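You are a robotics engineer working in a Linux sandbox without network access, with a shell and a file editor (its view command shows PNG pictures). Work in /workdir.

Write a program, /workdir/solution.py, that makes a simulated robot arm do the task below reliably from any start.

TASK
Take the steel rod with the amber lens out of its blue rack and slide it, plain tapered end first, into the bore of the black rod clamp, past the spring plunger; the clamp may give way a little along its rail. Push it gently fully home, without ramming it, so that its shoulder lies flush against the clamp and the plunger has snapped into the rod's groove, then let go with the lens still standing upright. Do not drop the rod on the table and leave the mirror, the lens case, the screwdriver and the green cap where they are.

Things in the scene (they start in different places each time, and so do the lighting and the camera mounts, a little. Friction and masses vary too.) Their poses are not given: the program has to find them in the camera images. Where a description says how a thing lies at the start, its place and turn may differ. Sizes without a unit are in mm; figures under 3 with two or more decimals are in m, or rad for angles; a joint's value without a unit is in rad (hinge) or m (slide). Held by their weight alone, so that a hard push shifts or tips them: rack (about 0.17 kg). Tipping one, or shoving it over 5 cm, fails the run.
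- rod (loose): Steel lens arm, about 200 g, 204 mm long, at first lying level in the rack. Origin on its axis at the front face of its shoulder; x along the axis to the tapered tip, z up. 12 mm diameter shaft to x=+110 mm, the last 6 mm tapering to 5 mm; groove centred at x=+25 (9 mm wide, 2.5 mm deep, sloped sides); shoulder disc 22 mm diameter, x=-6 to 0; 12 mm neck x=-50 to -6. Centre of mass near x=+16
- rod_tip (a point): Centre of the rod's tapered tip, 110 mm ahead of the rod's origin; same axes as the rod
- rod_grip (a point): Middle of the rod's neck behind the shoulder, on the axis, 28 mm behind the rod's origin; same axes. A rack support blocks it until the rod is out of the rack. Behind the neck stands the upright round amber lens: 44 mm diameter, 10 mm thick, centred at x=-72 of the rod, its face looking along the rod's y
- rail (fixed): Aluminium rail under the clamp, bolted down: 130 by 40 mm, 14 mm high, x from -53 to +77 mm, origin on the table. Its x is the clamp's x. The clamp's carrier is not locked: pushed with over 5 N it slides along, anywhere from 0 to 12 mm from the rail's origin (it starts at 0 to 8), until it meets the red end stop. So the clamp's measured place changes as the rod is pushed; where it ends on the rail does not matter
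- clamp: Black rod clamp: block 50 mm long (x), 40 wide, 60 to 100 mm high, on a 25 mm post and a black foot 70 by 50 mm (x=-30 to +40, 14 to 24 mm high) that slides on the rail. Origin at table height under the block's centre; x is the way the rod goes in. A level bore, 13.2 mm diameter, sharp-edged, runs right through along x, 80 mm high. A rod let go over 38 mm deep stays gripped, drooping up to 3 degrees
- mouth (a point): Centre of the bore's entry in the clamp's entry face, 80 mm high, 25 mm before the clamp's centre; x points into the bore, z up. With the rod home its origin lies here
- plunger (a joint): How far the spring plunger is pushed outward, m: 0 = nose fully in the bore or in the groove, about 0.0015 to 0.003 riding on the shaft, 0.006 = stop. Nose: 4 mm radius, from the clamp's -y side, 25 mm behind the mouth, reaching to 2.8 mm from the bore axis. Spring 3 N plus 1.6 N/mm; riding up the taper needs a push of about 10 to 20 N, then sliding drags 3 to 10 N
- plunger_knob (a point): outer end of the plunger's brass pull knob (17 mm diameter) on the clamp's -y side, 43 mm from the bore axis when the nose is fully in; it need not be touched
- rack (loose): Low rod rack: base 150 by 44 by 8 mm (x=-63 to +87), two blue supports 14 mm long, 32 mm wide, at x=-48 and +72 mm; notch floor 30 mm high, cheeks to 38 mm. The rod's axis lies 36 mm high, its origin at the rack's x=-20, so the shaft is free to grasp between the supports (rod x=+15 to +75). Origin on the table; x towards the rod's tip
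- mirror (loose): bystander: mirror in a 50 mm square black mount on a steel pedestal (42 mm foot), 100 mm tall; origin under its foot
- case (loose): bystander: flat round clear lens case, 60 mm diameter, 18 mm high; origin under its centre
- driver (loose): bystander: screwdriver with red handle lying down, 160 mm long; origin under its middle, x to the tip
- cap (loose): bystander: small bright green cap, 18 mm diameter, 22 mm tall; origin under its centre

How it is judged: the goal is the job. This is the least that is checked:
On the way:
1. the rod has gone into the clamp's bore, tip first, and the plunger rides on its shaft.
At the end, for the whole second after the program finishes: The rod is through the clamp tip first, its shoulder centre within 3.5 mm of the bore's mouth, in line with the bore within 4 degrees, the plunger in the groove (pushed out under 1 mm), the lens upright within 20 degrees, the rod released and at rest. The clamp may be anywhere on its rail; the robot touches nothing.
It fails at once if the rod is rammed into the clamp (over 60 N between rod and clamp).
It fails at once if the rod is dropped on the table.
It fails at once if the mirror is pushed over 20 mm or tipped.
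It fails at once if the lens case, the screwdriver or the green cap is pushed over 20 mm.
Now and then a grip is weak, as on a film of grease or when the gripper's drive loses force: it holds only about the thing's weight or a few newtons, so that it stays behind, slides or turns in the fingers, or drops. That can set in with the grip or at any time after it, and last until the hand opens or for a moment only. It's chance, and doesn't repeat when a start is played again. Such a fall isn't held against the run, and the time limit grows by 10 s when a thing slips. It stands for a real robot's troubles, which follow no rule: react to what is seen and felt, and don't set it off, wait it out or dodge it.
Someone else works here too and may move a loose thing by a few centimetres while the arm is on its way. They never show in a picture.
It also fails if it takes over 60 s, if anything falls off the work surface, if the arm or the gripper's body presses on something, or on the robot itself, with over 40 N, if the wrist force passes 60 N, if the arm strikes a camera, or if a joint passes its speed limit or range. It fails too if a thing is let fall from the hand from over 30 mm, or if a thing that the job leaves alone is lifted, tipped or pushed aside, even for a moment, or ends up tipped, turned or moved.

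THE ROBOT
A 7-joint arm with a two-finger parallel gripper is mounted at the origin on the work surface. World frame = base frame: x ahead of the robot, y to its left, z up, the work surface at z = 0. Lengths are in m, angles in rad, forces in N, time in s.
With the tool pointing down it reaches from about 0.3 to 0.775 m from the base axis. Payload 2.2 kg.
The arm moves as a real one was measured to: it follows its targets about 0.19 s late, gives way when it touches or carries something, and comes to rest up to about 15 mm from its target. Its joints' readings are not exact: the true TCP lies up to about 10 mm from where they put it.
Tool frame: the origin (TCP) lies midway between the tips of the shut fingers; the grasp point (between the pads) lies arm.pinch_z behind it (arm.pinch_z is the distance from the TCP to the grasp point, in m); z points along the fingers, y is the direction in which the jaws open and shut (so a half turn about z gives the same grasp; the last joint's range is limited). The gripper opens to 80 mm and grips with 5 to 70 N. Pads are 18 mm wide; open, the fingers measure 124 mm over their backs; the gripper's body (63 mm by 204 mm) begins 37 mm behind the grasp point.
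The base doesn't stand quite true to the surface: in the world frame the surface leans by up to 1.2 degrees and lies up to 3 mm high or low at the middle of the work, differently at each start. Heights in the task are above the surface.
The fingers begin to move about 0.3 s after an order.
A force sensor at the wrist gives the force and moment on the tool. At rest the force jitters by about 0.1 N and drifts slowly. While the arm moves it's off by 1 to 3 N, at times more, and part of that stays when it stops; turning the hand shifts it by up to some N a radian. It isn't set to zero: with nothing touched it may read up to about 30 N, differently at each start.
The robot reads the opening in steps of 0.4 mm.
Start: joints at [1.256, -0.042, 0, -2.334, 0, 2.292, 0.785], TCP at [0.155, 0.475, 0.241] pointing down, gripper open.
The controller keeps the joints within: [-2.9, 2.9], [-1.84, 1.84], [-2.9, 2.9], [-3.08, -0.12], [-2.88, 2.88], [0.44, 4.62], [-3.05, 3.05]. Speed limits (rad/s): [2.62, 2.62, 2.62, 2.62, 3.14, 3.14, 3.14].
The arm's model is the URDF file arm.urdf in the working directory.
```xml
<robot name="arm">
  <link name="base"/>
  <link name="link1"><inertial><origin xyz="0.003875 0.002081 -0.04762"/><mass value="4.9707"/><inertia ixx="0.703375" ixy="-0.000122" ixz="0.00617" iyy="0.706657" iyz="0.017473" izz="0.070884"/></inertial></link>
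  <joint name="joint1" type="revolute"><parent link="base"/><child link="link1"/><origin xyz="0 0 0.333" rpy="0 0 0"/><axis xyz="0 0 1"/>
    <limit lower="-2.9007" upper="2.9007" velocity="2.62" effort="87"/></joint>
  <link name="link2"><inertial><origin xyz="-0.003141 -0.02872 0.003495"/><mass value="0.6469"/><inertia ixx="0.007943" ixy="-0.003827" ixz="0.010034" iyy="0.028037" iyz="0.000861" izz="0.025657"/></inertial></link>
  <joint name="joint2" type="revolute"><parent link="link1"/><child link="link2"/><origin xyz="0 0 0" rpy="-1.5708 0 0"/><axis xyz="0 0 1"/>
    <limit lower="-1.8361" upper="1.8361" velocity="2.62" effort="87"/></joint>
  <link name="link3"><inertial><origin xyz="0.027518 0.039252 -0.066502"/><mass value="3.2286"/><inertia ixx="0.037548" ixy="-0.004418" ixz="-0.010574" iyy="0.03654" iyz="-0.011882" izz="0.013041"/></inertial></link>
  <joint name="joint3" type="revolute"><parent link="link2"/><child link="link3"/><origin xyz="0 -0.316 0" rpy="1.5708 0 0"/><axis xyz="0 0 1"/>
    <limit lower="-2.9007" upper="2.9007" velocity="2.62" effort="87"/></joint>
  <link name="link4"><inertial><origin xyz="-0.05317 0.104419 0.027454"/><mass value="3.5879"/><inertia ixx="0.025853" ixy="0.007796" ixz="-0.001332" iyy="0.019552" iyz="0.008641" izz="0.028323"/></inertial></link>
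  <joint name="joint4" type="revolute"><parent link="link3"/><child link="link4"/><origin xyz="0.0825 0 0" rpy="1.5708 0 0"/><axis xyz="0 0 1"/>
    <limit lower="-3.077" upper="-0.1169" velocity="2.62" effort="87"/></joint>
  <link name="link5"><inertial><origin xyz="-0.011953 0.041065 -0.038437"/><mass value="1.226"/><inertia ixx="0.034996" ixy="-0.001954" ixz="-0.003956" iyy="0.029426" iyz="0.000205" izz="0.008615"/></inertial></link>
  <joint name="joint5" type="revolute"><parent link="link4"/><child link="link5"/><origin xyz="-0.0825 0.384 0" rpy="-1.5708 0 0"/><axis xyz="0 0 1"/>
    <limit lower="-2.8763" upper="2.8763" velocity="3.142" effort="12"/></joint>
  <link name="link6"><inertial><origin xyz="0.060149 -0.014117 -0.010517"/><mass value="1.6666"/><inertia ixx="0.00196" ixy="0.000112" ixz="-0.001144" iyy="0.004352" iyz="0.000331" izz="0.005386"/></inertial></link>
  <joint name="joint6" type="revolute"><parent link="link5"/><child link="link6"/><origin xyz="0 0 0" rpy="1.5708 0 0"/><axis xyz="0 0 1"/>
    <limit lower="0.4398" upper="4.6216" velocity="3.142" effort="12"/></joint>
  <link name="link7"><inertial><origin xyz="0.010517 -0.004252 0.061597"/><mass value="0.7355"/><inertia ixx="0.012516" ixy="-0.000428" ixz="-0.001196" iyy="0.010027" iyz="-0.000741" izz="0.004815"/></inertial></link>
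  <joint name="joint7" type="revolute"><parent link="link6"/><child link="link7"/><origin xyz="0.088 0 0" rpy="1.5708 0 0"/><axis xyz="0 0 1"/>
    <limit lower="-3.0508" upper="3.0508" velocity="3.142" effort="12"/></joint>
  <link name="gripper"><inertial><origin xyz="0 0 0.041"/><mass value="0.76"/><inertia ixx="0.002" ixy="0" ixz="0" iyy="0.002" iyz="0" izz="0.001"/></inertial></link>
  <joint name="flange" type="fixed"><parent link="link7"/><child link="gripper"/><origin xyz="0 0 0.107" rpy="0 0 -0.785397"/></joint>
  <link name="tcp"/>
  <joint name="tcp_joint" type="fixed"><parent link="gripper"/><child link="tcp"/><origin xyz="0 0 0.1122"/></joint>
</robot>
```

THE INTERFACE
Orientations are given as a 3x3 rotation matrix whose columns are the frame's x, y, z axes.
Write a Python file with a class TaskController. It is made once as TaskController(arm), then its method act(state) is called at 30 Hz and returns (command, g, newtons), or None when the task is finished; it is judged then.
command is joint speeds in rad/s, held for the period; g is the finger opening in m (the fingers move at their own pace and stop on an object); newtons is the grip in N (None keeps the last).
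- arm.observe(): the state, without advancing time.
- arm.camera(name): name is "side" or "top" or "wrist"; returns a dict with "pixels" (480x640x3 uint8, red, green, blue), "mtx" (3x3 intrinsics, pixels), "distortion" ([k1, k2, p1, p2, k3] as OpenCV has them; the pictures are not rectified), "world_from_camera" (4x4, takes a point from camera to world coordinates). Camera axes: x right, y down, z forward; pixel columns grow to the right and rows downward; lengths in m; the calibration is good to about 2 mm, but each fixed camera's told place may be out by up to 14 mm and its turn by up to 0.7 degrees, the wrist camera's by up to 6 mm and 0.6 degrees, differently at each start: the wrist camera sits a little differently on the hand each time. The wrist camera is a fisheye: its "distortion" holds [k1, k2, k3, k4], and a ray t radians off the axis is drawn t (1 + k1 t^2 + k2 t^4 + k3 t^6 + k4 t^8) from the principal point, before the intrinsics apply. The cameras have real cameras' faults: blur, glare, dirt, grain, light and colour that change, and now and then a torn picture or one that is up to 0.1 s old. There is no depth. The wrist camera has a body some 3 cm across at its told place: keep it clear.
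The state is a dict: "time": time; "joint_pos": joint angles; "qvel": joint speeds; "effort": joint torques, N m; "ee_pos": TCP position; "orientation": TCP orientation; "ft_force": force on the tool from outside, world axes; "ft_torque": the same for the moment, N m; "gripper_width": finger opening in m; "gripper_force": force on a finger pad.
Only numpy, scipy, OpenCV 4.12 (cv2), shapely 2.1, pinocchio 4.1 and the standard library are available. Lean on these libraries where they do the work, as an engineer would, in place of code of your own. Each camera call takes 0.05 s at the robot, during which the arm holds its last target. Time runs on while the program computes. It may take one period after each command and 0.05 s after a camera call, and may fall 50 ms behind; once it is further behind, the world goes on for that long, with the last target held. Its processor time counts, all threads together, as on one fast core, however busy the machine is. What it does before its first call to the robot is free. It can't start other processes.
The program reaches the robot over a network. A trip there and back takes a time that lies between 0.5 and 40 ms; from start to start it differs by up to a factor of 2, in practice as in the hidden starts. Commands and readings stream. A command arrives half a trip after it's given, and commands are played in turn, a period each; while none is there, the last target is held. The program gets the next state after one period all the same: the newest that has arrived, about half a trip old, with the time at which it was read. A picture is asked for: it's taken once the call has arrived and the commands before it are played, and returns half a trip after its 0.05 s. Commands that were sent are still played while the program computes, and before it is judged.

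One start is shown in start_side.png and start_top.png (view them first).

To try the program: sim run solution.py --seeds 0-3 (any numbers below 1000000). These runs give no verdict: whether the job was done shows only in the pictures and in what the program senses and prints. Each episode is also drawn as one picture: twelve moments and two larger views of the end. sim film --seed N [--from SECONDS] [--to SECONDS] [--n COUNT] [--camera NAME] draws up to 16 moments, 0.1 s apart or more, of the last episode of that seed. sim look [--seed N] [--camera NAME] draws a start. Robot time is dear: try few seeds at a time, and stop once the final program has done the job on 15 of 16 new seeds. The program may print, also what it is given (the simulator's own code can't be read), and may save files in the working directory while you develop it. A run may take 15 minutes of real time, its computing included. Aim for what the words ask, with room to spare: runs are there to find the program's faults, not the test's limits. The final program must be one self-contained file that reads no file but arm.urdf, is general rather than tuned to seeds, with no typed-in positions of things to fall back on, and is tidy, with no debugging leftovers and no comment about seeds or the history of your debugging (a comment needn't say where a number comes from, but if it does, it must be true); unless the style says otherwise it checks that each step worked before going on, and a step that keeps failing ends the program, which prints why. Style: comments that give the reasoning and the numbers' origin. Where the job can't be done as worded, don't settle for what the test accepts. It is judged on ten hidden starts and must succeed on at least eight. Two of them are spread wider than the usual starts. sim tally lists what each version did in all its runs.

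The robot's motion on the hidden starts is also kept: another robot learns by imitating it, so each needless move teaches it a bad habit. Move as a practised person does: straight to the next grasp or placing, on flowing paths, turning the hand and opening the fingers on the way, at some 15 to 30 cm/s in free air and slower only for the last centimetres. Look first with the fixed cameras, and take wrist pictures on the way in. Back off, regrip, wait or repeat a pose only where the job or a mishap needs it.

View /workdir/start_side.png

View /workdir/start_top.png

```bash
cd /workdir; ls -la; sim --help; sim run --help; sim look --help; sim film --help; nproc; python -V; python -c "import matplotlib"
```

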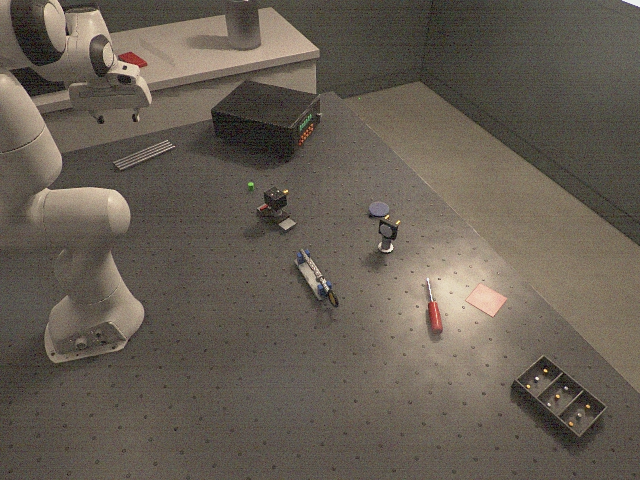

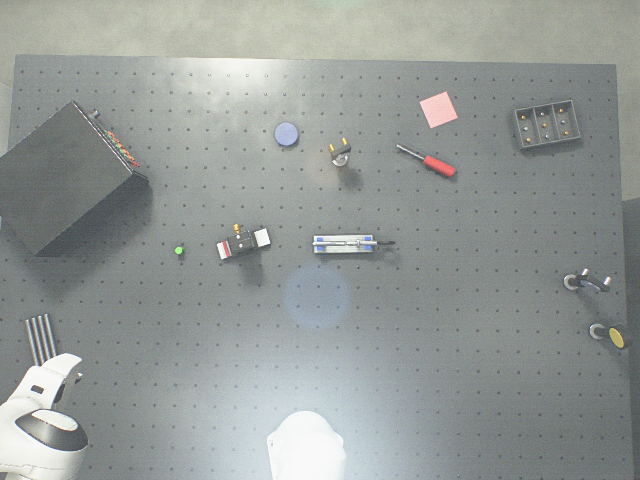

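```text
total 1148
drwxr-xr-x  3 agent agent   4096 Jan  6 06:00 .
drwxr-xr-x 23 root  root    4096 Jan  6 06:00 ..
-rw-r--r--  1 agent agent   3568 Jan  1  1970 arm.urdf
drwxr-xr-x  2 agent agent   4096 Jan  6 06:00 pics
-rw-r--r--  1 agent agent 632170 Jan  1  1970 start_side.png
-rw-r--r--  1 agent agent 521712 Jan  1  1970 start_top.png
usage: sim [-h] {run,look,film,tally} ...

positional arguments:
  {run,look,film,tally}

options:
  -h, --help            show this help message and exit
usage: sim run [-h] [--seeds SEEDS] [--film] program

positional arguments:
  program

options:
  -h, --help     show this help message and exit
  --seeds SEEDS
  --film
usage: sim look [-h] [--seed SEED] [--camera CAMERA]

options:
  -h, --help       show this help message and exit
  --seed SEED
  --camera CAMERA
usage: sim film [-h] [--seed SEED] [--from START] [--to STOP] [--n N]
                [--camera CAMERA]

options:
  -h, --help       show this help message and exit
  --seed SEED
  --from START
  --to STOP
  --n N
  --camera CAMERA
4
Python 3.13.15
Traceback (most recent call last):
  File "<string>", line 1, in <module>
    import matplotlib
ModuleNotFoundError: No module named 'matplotlib'
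```

```bash
cd /workdir; mkdir -p d; cat > probe0.py <<'E'
import numpy as np, pickle, time, os
class TaskController:
    def __init__(s, arm):
        s.arm=arm
    def act(s, st):
        d={n:s.arm.camera(n) for n in ('top','side','wrist')}
        d['st']=st
        k=len([f for f in os.listdir('/workdir/d') if f.startswith('s_')])
        fn=f'/workdir/d/s_{time.time_ns()}.pkl'
        pickle.dump(d,open(fn,'wb'))
        np.set_printoptions(precision=4,suppress=True)
        print(fn,s.arm.pinch_z,[a for a in dir(s.arm) if a[0]!='_'],st)
        for n in ('top','side','wrist'): print(n,{k:v for k,v in d[n].items() if k!='pixels'})
        return None
E
time sim run probe0.py --seeds 0-1; ls pics d; sim look --seed 2 --camera top
```

```text
seed 0: ran (1.45 s)
  peaks (forces smoothed over 0.04 s; joint_speed as a share of its limit): {'wrist_N': 0.03, 'joint_speed': 0.0}
  printed:
    /workdir/d/s_1799215306819789115.pkl 0.0088 ['PlanningError', 'camera', 'observe', 'pinch_z'] {'time': 0.0, 'joint_pos': array([ 1.2558, -0.0427,  0.0001, -2.3336, -0.    ,  2.2926,  0.7854]), 'qvel': array([-0.0023, -0.0005, -0.0021,  0.0002,  0.0011,  0.0037,  0.0002]), 'effort': array([ -0.1441, -26.8649,  -0.1183,  20.3945,   0.4618,   2.1826,
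            -0.0282]), 'ee_pos': array([0.155 , 0.4758, 0.2419]), 'orientation': array([[ 0.3097,  0.9508,  0.0005],
           [ 0.9508, -0.3097,  0.0016],
           [ 0.0017,  0.    , -1.    ]]), 'ft_force': array([  5.351 ,  10.4414, -17.4993]), 'ft_torque': array([ 0.2634, -0.3288, -0.1185]), 'gripper_force': 0.0, 'gripper_width': 0.080496}
    top {'mtx': array([[489.59,   0.  , 316.41],
           [  0.  , 489.59, 217.19],
           [  0.  ,   0.  ,   1.  ]]), 'distortion': array([0., 0., 0., 0., 0.]), 'world_from_camera': array([[ 0.0054, -0.9959,  0.0902,  0.4313],
           [-0.9999, -0.0043,  0.0127, -0.0445],
           [-0.0123, -0.0903, -0.9958,  1.2544],
           [ 0.    ,  0.    ,  0.    ,  1.    ]])}
    side {'mtx': array([[463.7067,   0.    , 321.42  ],
           [  0.    , 463.8733, 239.5933],
           [  0.    ,   0.    ,   1.    ]]), 'distortion': array([ 0.0087, -0.0566, -0.0003,  0.0001,  0.0376]), 'world_from_camera': array([[ 0.9023, -0.3115,  0.298 ,  0.1773],
           [-0.4305, -0.6142,  0.6614, -0.8144],
           [-0.023 , -0.7251, -0.6883,  0.8881],
           [ 0.    ,  0.    ,  0.    ,  1.    ]])}
    wrist {'mtx': array([[247.032,   0.   , 319.044],
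           [  0.   , 247.128, 241.428],
           [  0.   ,   0.   ,   1.   ]]), 'distortion': array([-0.0224,  0.0043, -0.0032,  0.0003]), 'world_from_camera': array([[ 0.9506, -0.2941, -0.0998,  0.1815],
           [-0.3106, -0.9003, -0.3049,  0.5393],
           [-0.0002,  0.3208, -0.9471,  0.3336],
           [ 0.    ,  0.    ,  0.    ,  1.    ]])}
seed 1: ran (1.45 s)
  peaks (forces smoothed over 0.04 s; joint_speed as a share of its limit): {'wrist_N': 0.03, 'joint_speed': 0.0}
  printed:
    /workdir/d/s_1799215306820190033.pkl 0.0088 ['PlanningError', 'camera', 'observe', 'pinch_z'] {'time': 0.0, 'joint_pos': array([ 1.2559, -0.0427,  0.0001, -2.3336,  0.    ,  2.2927,  0.7854]), 'qvel': array([-0.002 , -0.001 ,  0.0022,  0.0017,  0.0014,  0.0013,  0.0009]), 'effort': array([ -0.4777, -26.4365,  -0.4356,  20.6389,   0.5231,   2.2335,
            -0.0288]), 'ee_pos': array([0.1549, 0.4758, 0.2419]), 'orientation': array([[ 0.3096,  0.9509,  0.0005],
           [ 0.9509, -0.3096,  0.0016],
           [ 0.0017,  0.    , -1.    ]]), 'ft_force': array([ 1.5982, -9.8423, -4.5094]), 'ft_torque': array([-0.1086,  0.0227, -0.1124]), 'gripper_force': 0.0, 'gripper_width': 0.080496}
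    top {'mtx': array([[489.59,   0.  , 316.41],
           [  0.  , 489.59, 217.19],
           [  0.  ,   0.  ,   1.  ]]), 'distortion': array([0., 0., 0., 0., 0.]), 'world_from_camera': array([[ 0.0149, -0.9968,  0.0781,  0.4406],
           [-0.9997, -0.0165, -0.0192, -0.0055],
           [ 0.0204, -0.0778, -0.9968,  1.2289],
           [ 0.    ,  0.    ,  0.    ,  1.    ]])}
    side {'mtx': array([[463.7067,   0.    , 321.42  ],
           [  0.    , 463.8733, 239.5933],
           [  0.    ,   0.    ,   1.    ]]), 'distortion': array([ 0.0087, -0.0566, -0.0003,  0.0001,  0.0376]), 'world_from_camera': array([[ 0.9185, -0.2909,  0.268 ,  0.2085],
           [-0.3949, -0.6351,  0.6639, -0.8069],
           [-0.0229, -0.7156, -0.6981,  0.8971],
           [ 0.    ,  0.    ,  0.    ,  1.    ]])}
    wrist {'mtx': array([[247.032,   0.   , 319.044],
           [  0.   , 247.128, 241.428],
           [  0.   ,   0.   ,   1.   ]]), 'distortion': array([-0.0224,  0.0043, -0.0032,  0.0003]), 'world_from_camera': array([[ 0.9506, -0.294 , -0.0998,  0.1815],
           [-0.3105, -0.9003, -0.3049,  0.5394],
           [-0.0002,  0.3208, -0.9471,  0.3336],
           [ 0.    ,  0.    ,  0.    ,  1.    ]])}
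2 run
d:
s_1799215306819789115.pkl
s_1799215306820190033.pkl

pics:
picture: /workdir/pics/look_1.png

real	0m11.218s
user	0m0.026s
sys	0m0.013s
```

```bash
cd /workdir; for s in 3 4 5 6 7 8 9 10 11 12 13; do sim look --seed $s --camera top; done; ls pics; python -c "
import cv2,numpy as np
im=[cv2.imread(f'pics/look_{i}.png') for i in range(1,13)]
print(im[0].shape)
cv2.imwrite('m.png',np.vstack([np.hstack(im[i*3:i*3+3]) for i in range(4)]))"
```

View /workdir/m.png

```text
picture: /workdir/pics/look_2.png
picture: /workdir/pics/look_3.png
picture: /workdir/pics/look_4.png
picture: /workdir/pics/look_5.png
picture: /workdir/pics/look_6.png
picture: /workdir/pics/look_7.png
picture: /workdir/pics/look_8.png
picture: /workdir/pics/look_9.png
picture: /workdir/pics/look_10.png
picture: /workdir/pics/look_11.png
picture: /workdir/pics/look_12.png
look_1.png
look_10.png
look_11.png
look_12.png
look_2.png
look_3.png
look_4.png
look_5.png
look_6.png
look_7.png
look_8.png
look_9.png
(480, 640, 3)
```

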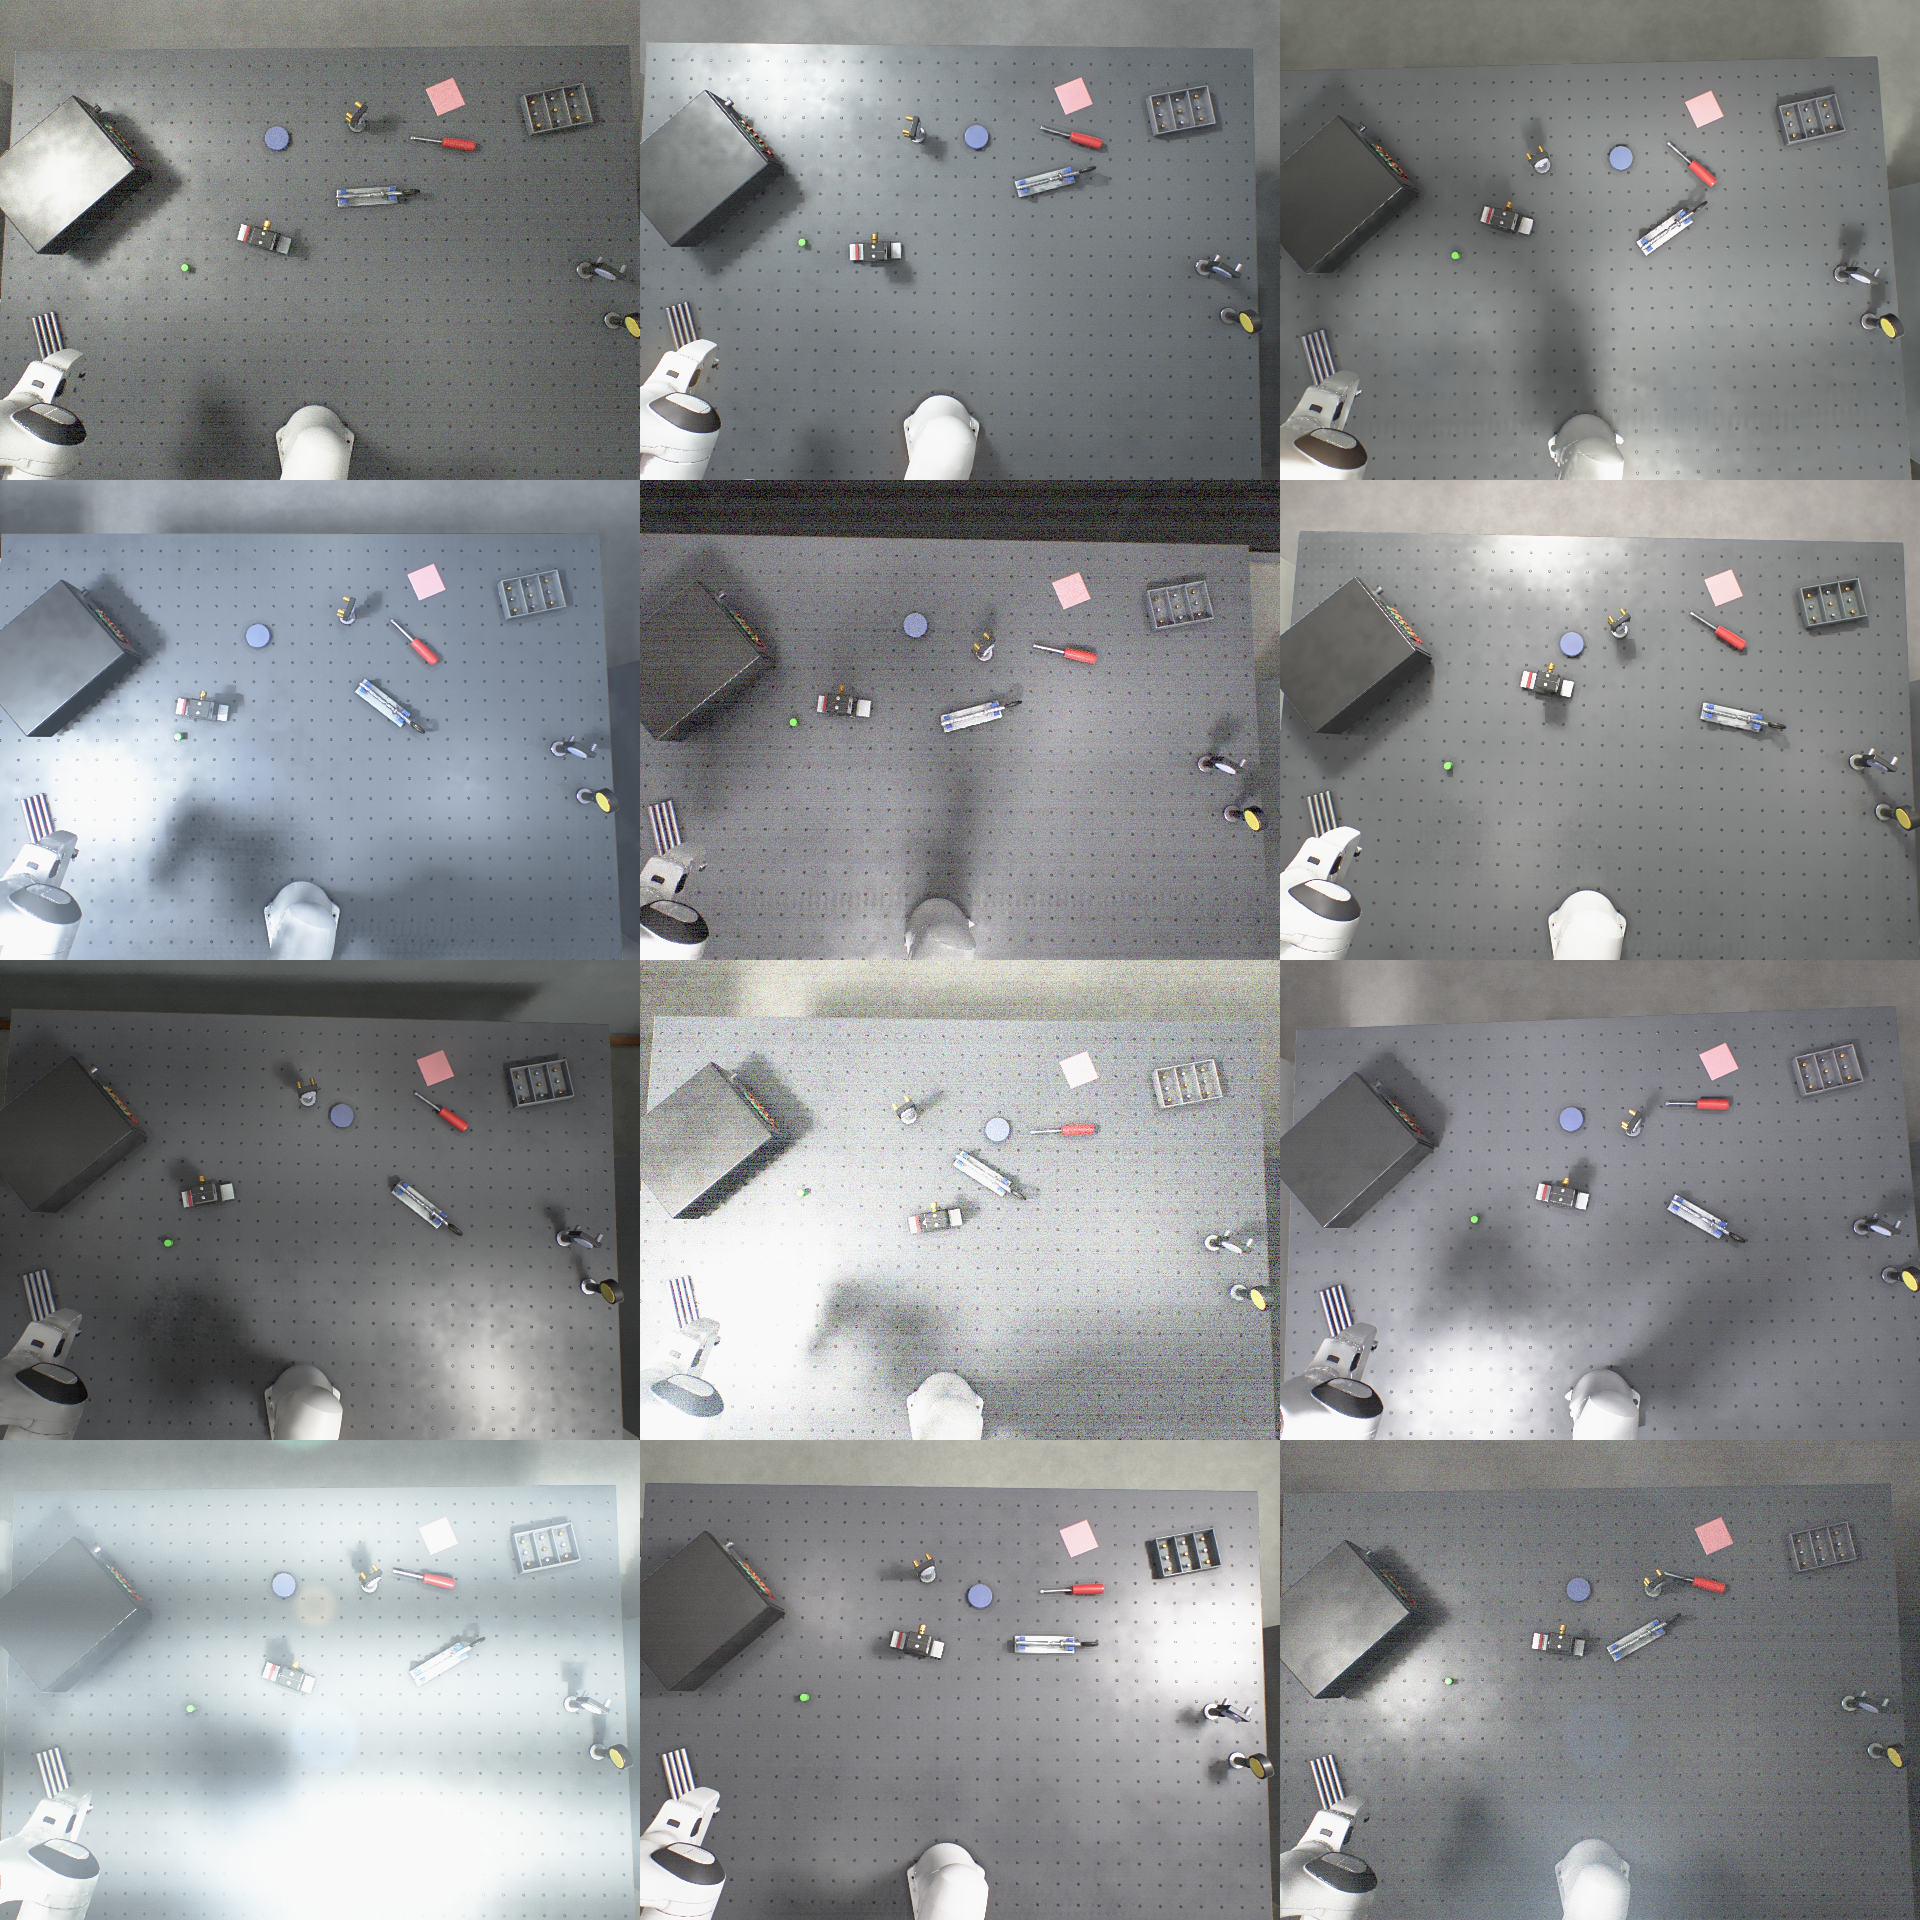

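```bash
cd /workdir; sed -i 's/        print(fn.*/        print(fn)/; /for n in (.top.,.side.,.wrist.): print/d' probe0.py; sim run probe0.py --seeds 2-13 > o.txt; python - <<'E'
import re,os,glob
t=open('o.txt').read()
for s,f in re.findall(r'seed (\d+):.*?(/workdir/d/s_\d+.pkl)',t,re.S): os.rename(f,f'd/start{s}.pkl')
os.rename('d/s_1799215306819789115.pkl','d/start0.pkl');os.rename('d/s_1799215306820190033.pkl','d/start1.pkl')
E
cat > v1.py <<'E'
import cv2,pickle,numpy as np
def ortho(c,z,x0,x1,y0,y1,r):
    X,Y=np.meshgrid(np.arange(x1,x0,-r),np.arange(y1,y0,-r),indexing='ij')
    P=np.stack([X,Y,X*0+z],-1).reshape(-1,3);T=c['world_from_camera']
    pc=(P-T[:3,3])@T[:3,:3]
    uv=cv2.projectPoints(pc,np.zeros(3),np.zeros(3),c['mtx'],c['distortion'])[0].reshape(*X.shape,2).astype('f4')
    return cv2.remap(c['pixels'][...,::-1],uv,None,cv2.INTER_CUBIC)
o=[]
for s in (0,1,9,11):
    d=pickle.load(open(f'd/start{s}.pkl','rb'))
    o.append(np.hstack([ortho(d[n],.03,.3,.7,-.4,.4,.001) for n in('top','side')]))
cv2.imwrite('m.png',np.vstack(o))
E
python v1.py
```

View /workdir/m.png

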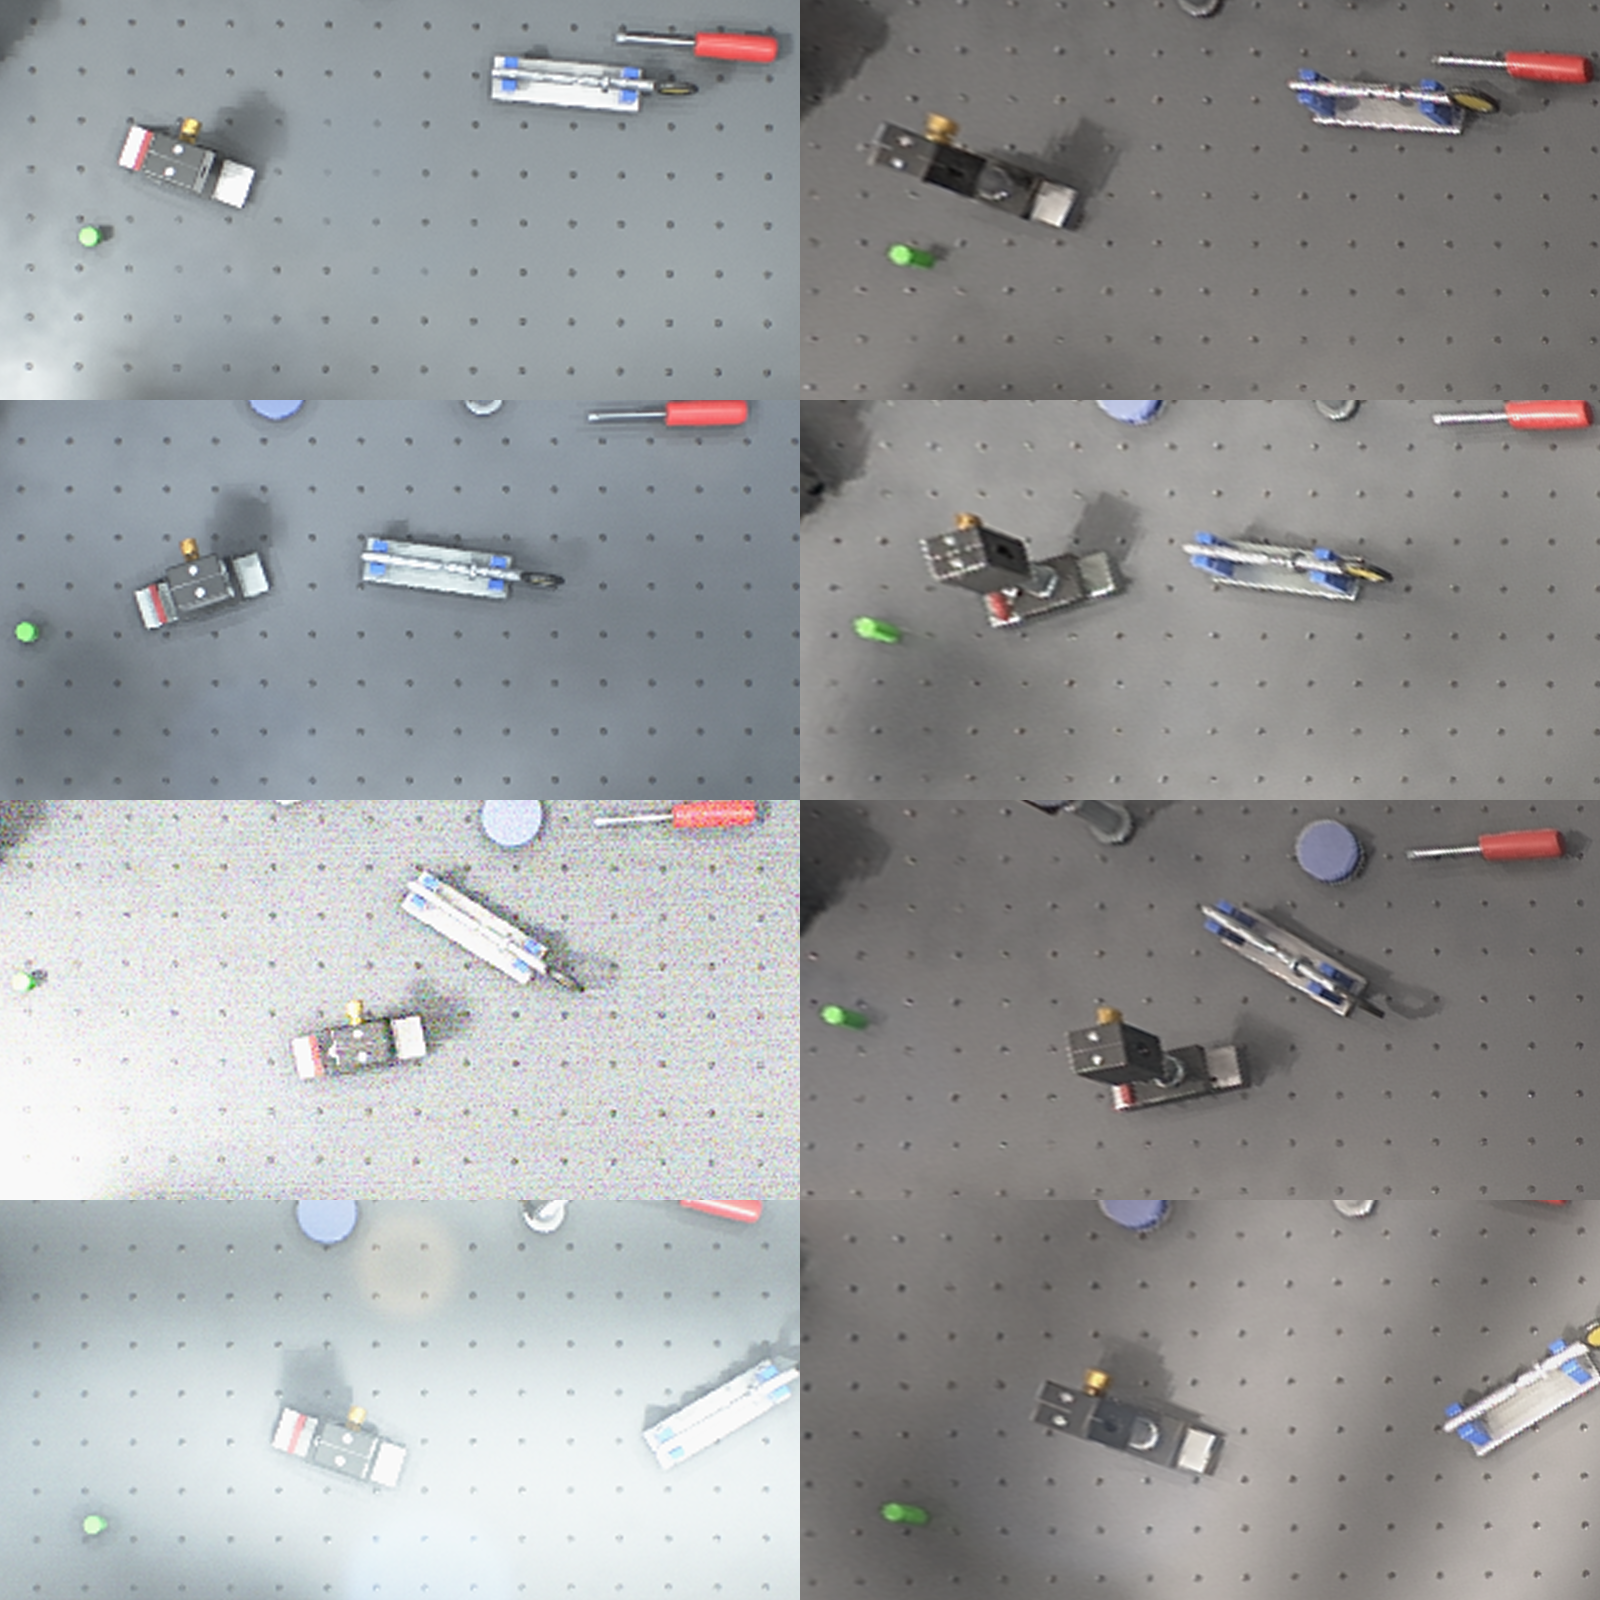

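```bash
cd /workdir; cat > probe1.py <<'E'
import numpy as np, pickle, pinocchio as pin
DT=1/30
def Rd(y): c,s=np.cos(y),np.sin(y); return np.array([[c,s,0],[s,-c,0],[0,0,-1.]])
class TaskController:
    def __init__(s, arm):
        s.arm=arm; s.m=pin.buildModelFromUrdf('arm.urdf'); s.d=s.m.createData(); s.f=s.m.getFrameId('tcp')
        s.gen=None; s.log=[]; s.pics=[]; s.g=.08
    def ik(s,p,R):
        q=s.qt.copy()
        for _ in range(4):
            J=pin.computeFrameJacobian(s.m,s.d,q,s.f,pin.LOCAL_WORLD_ALIGNED); pin.framesForwardKinematics(s.m,s.d,q); M=s.d.oMf[s.f]
            e=np.r_[p-M.translation,pin.log3(R@M.rotation.T),-q[2]]
            q+=np.linalg.solve(np.vstack([J,np.eye(7)[2]]),e)
        return q
    def step(s,p,y):
        q=s.ik(p,Rd(y)); v=(q-s.qt)/DT; s.qt=q; s.p,s.y=p,y
        s.log.append(dict(s.st,qt=q,p=p,y=y,g=s.g)); yield v,s.g,50
    def go(s,p,y,T,w=1.0):
        p0,y0=s.p,s.y; p=np.array(p)
        for u in np.linspace(0,1,int(T/DT)+1)[1:]:
            a=u**3*(10-15*u+6*u*u); yield from s.step(p0+(p-p0)*a,y0+(y-y0)*a)
        for _ in range(int(w/DT)): yield from s.step(p,y)
        print(round(s.st['time'],2),'err',((s.st['ee_pos']-p)*1e3).round(1),np.degrees(pin.log3(s.st['orientation']@Rd(y).T)).round(2),'q',((s.st['joint_pos']-s.qt)*1e3).round(1),s.st['ft_force'].round(1),s.st['ft_torque'].round(2),s.st['gripper_width'],s.st['gripper_force'])
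        s.pics.append(dict(s.arm.camera('wrist'),st=s.st))
    def run(s):
        s.qt=s.st['joint_pos'].copy(); s.p=s.st['ee_pos']; s.y=1.256
        yc=np.radians(107); ec=np.array([np.cos(yc),np.sin(yc),0]); c=np.array([.5125,.186,0]); Z=np.array([0,0,1.])
        yr=np.radians(83.4); er=np.array([np.cos(yr),np.sin(yr),0]); g=np.array([.526,-.097,0])+er*.045
        yield from s.go(c-ec*.12+Z*.18,yr,2.5)
        yield from s.go(g+Z*.14,yr,1.2)
        yield from s.go(g+Z*.08,yr,.8)
        yield from s.go(g+Z*.035,yr,.8)
        e=s.st['ee_pos']-s.p
        yield from s.go(g+Z*.028-e,yr,.5)
        s.g=0
        yield from s.go(s.p,yr,.5)
        yield from s.go(g+Z*.10,yr,.8)
        yield from s.go(c-ec*.15+Z*.11,yc,1.2)
        yield from s.go(c-ec*.15+Z*.072,yc,.6)
        yield from s.go(c-ec*.135+Z*.072,yc,.6)
        for k in range(4): yield from s.go(s.p+[.002,0,0],yc,.2,.6)
        for k in range(4): yield from s.go(s.p+[0,0,.002],yc,.2,.6)
        pickle.dump((s.log,s.pics),open('/workdir/d/p1.pkl','wb'))
    def act(s, st):
        s.st=st
        if s.gen is None: s.gen=s.run()
        return next(s.gen,None)
E
sim run probe1.py --seeds 1; python -c "
import cv2,numpy as np,pickle
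l,p=pickle.load(open('d/p1.pkl','rb'))
im=[p[i]['pixels'][...,::-1] for i in (0,1,2,4,5,6,7,8,9)]
cv2.imwrite('m.png',np.vstack([np.hstack(im[i*3:i*3+3]) for i in range(3)]))"
```

View /workdir/m.png

```text
seed 1: ran (28.12 s)
  peaks (forces smoothed over 0.04 s; joint_speed as a share of its limit): {'wrist_N': 2.89, 'joint_speed': 0.36}
  printed:
    3.5 err [-1.3  0.3  0.5] [-0.02 -0.59 -0.55] q [ 10.   -8.2  -8.8 -13.    0.   14.9  10.9] [ 1.6 -9.6 -4.6] [-0.15  0.01 -0.1 ] 0.080109 0.0
    5.75 err [1.3 0.3 2.6] [-0.01  0.67 -0.51] q [  6.5   1.5  -5.5  14.5   0.  -24.5  10.1] [ 1.7 -9.6 -4.4] [-0.14 -0.   -0.09] 0.080109 0.0
    7.6 err [-2.4  0.5  0.2] [-0.05  0.65 -0.5 ] q [  6.5  -2.8  -5.5  -0.3   0.  -13.8  10.1] [ 1.8 -9.7 -4.4] [-0.15 -0.01 -0.09] 0.080109 0.0
    9.45 err [-2.9  0.4  2.4] [-0.09  0.52 -0.48] q [  6.5  -9.9  -5.5  -5.4   0.  -13.3  10.1] [ 1.6 -9.7 -4.4] [-0.15 -0.01 -0.1 ] 0.080109 0.0
    11.0 err [-3.5  0.6  3.4] [-0.09  0.62 -0.48] q [  6.8 -13.4  -5.5  -7.4   0.  -16.6  10.4] [ 1.8 -9.8 -4.5] [-0.15 -0.   -0.09] 0.080109 0.0
    12.56 err [-2.6  0.5  3.7] [-0.1   0.51 -0.48] q [  6.8 -12.8  -5.5  -5.7   0.  -15.8  10.3] [ 1.6 -9.8 -4.1] [-0.16  0.03 -0.12] 0.010835999999999998 49.90812416105655
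    14.41 err [ 5.8 -0.3 -6. ] [-0.16 -0.53 -0.49] q [ 6.5 23.9 -5.5 14.3 -0.  19.  10. ] [ 1.6 -9.6 -6.5] [-0.11  0.01 -0.08] 0.010835999999999998 49.911307880756794
    16.66 err [-1.9  1.1 -2.1] [ 0.25 -0.87 -0.59] q [ -7.2  -3.9   8.8 -19.1  -0.   30.7  11.4] [ 1.6 -9.7 -6.4] [-0.14  0.01 -0.03] 0.010835999999999998 49.908421539767005
    18.31 err [-4.5  1.1 -1.4] [ 0.15  0.77 -0.59] q [ -7.2  -2.6   8.8  -5.6   0.  -10.3  11.1] [ 1.8 -9.6 -6.3] [-0.11 -0.04 -0.02] 0.010835999999999998 49.90994328547458
    19.96 err [-1.2 -0.9 -1.4] [0.14 0.77 0.69] q [-11.3   3.7   8.9   5.9   0.  -15.4 -15.3] [ 1.7 -9.7 -6.3] [-0.13 -0.05 -0.03] 0.010835999999999998 49.91053906220259
    20.81 err [-3.3 -1.  -1.4] [0.14 0.78 0.69] q [-10.9  -0.3   8.9  -1.5   0.  -12.1 -14.9] [ 1.7 -9.8 -6.4] [-0.12 -0.05 -0.03] 0.010835999999999998 49.90904750095069
    21.66 err [-4.6 -0.9 -0.9] [0.15 0.7  0.69] q [-10.6  -4.4   8.8  -7.6   0.   -8.8 -14.5] [ 1.8 -9.6 -6.3] [-0.12 -0.04 -0.03] 0.010835999999999998 49.90918839452206
    22.51 err [-4.8 -0.7 -0.2] [0.16 0.54 0.69] q [-10.2  -7.2   8.8 -10.8   0.   -5.5 -14.2] [ 1.7 -9.7 -6.3] [-0.11 -0.02 -0.04] 0.010835999999999998 49.90991026055781
    23.36 err [-4.6 -0.5 -0.4] [0.18 0.42 0.69] q [ -9.8  -6.8   8.8 -11.5   0.   -2.3 -13.8] [ 1.7 -9.4 -6.2] [-0.12 -0.03 -0.03] 0.010835999999999998 49.91027126017798
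    24.22 err [-3.6 -0.4 -1.8] [0.19 0.31 0.69] q [ -9.8  -2.2   8.8  -9.1   0.    1.7 -13.8] [ 1.8 -9.5 -6.3] [-0.13 -0.03 -0.03] 0.010835999999999998 49.910318851761986
    25.07 err [-2.8 -0.3 -3.2] [0.2  0.21 0.69] q [ -9.8   2.3   8.8  -6.7   0.    5.6 -13.8] [ 1.8 -9.7 -6.3] [-0.14 -0.01 -0.04] 0.010835999999999998 49.909982106073585
    25.92 err [-1.9 -0.3 -4.6] [0.21 0.12 0.68] q [ -9.8   6.8   8.8  -4.4   0.    9.6 -13.8] [ 1.8 -9.6 -6.4] [-0.13 -0.01 -0.03] 0.010835999999999998 49.910563218618336
    26.77 err [-1.  -0.2 -5.9] [0.21 0.02 0.69] q [ -9.8  11.4   8.8  -2.1   0.   13.5 -13.8] [ 1.8 -9.7 -6.3] [-0.11 -0.01 -0.03] 0.010835999999999998 49.91063136692901
seed 1 drawn, picture: /workdir/pics/film_15_1.png
1 run
```

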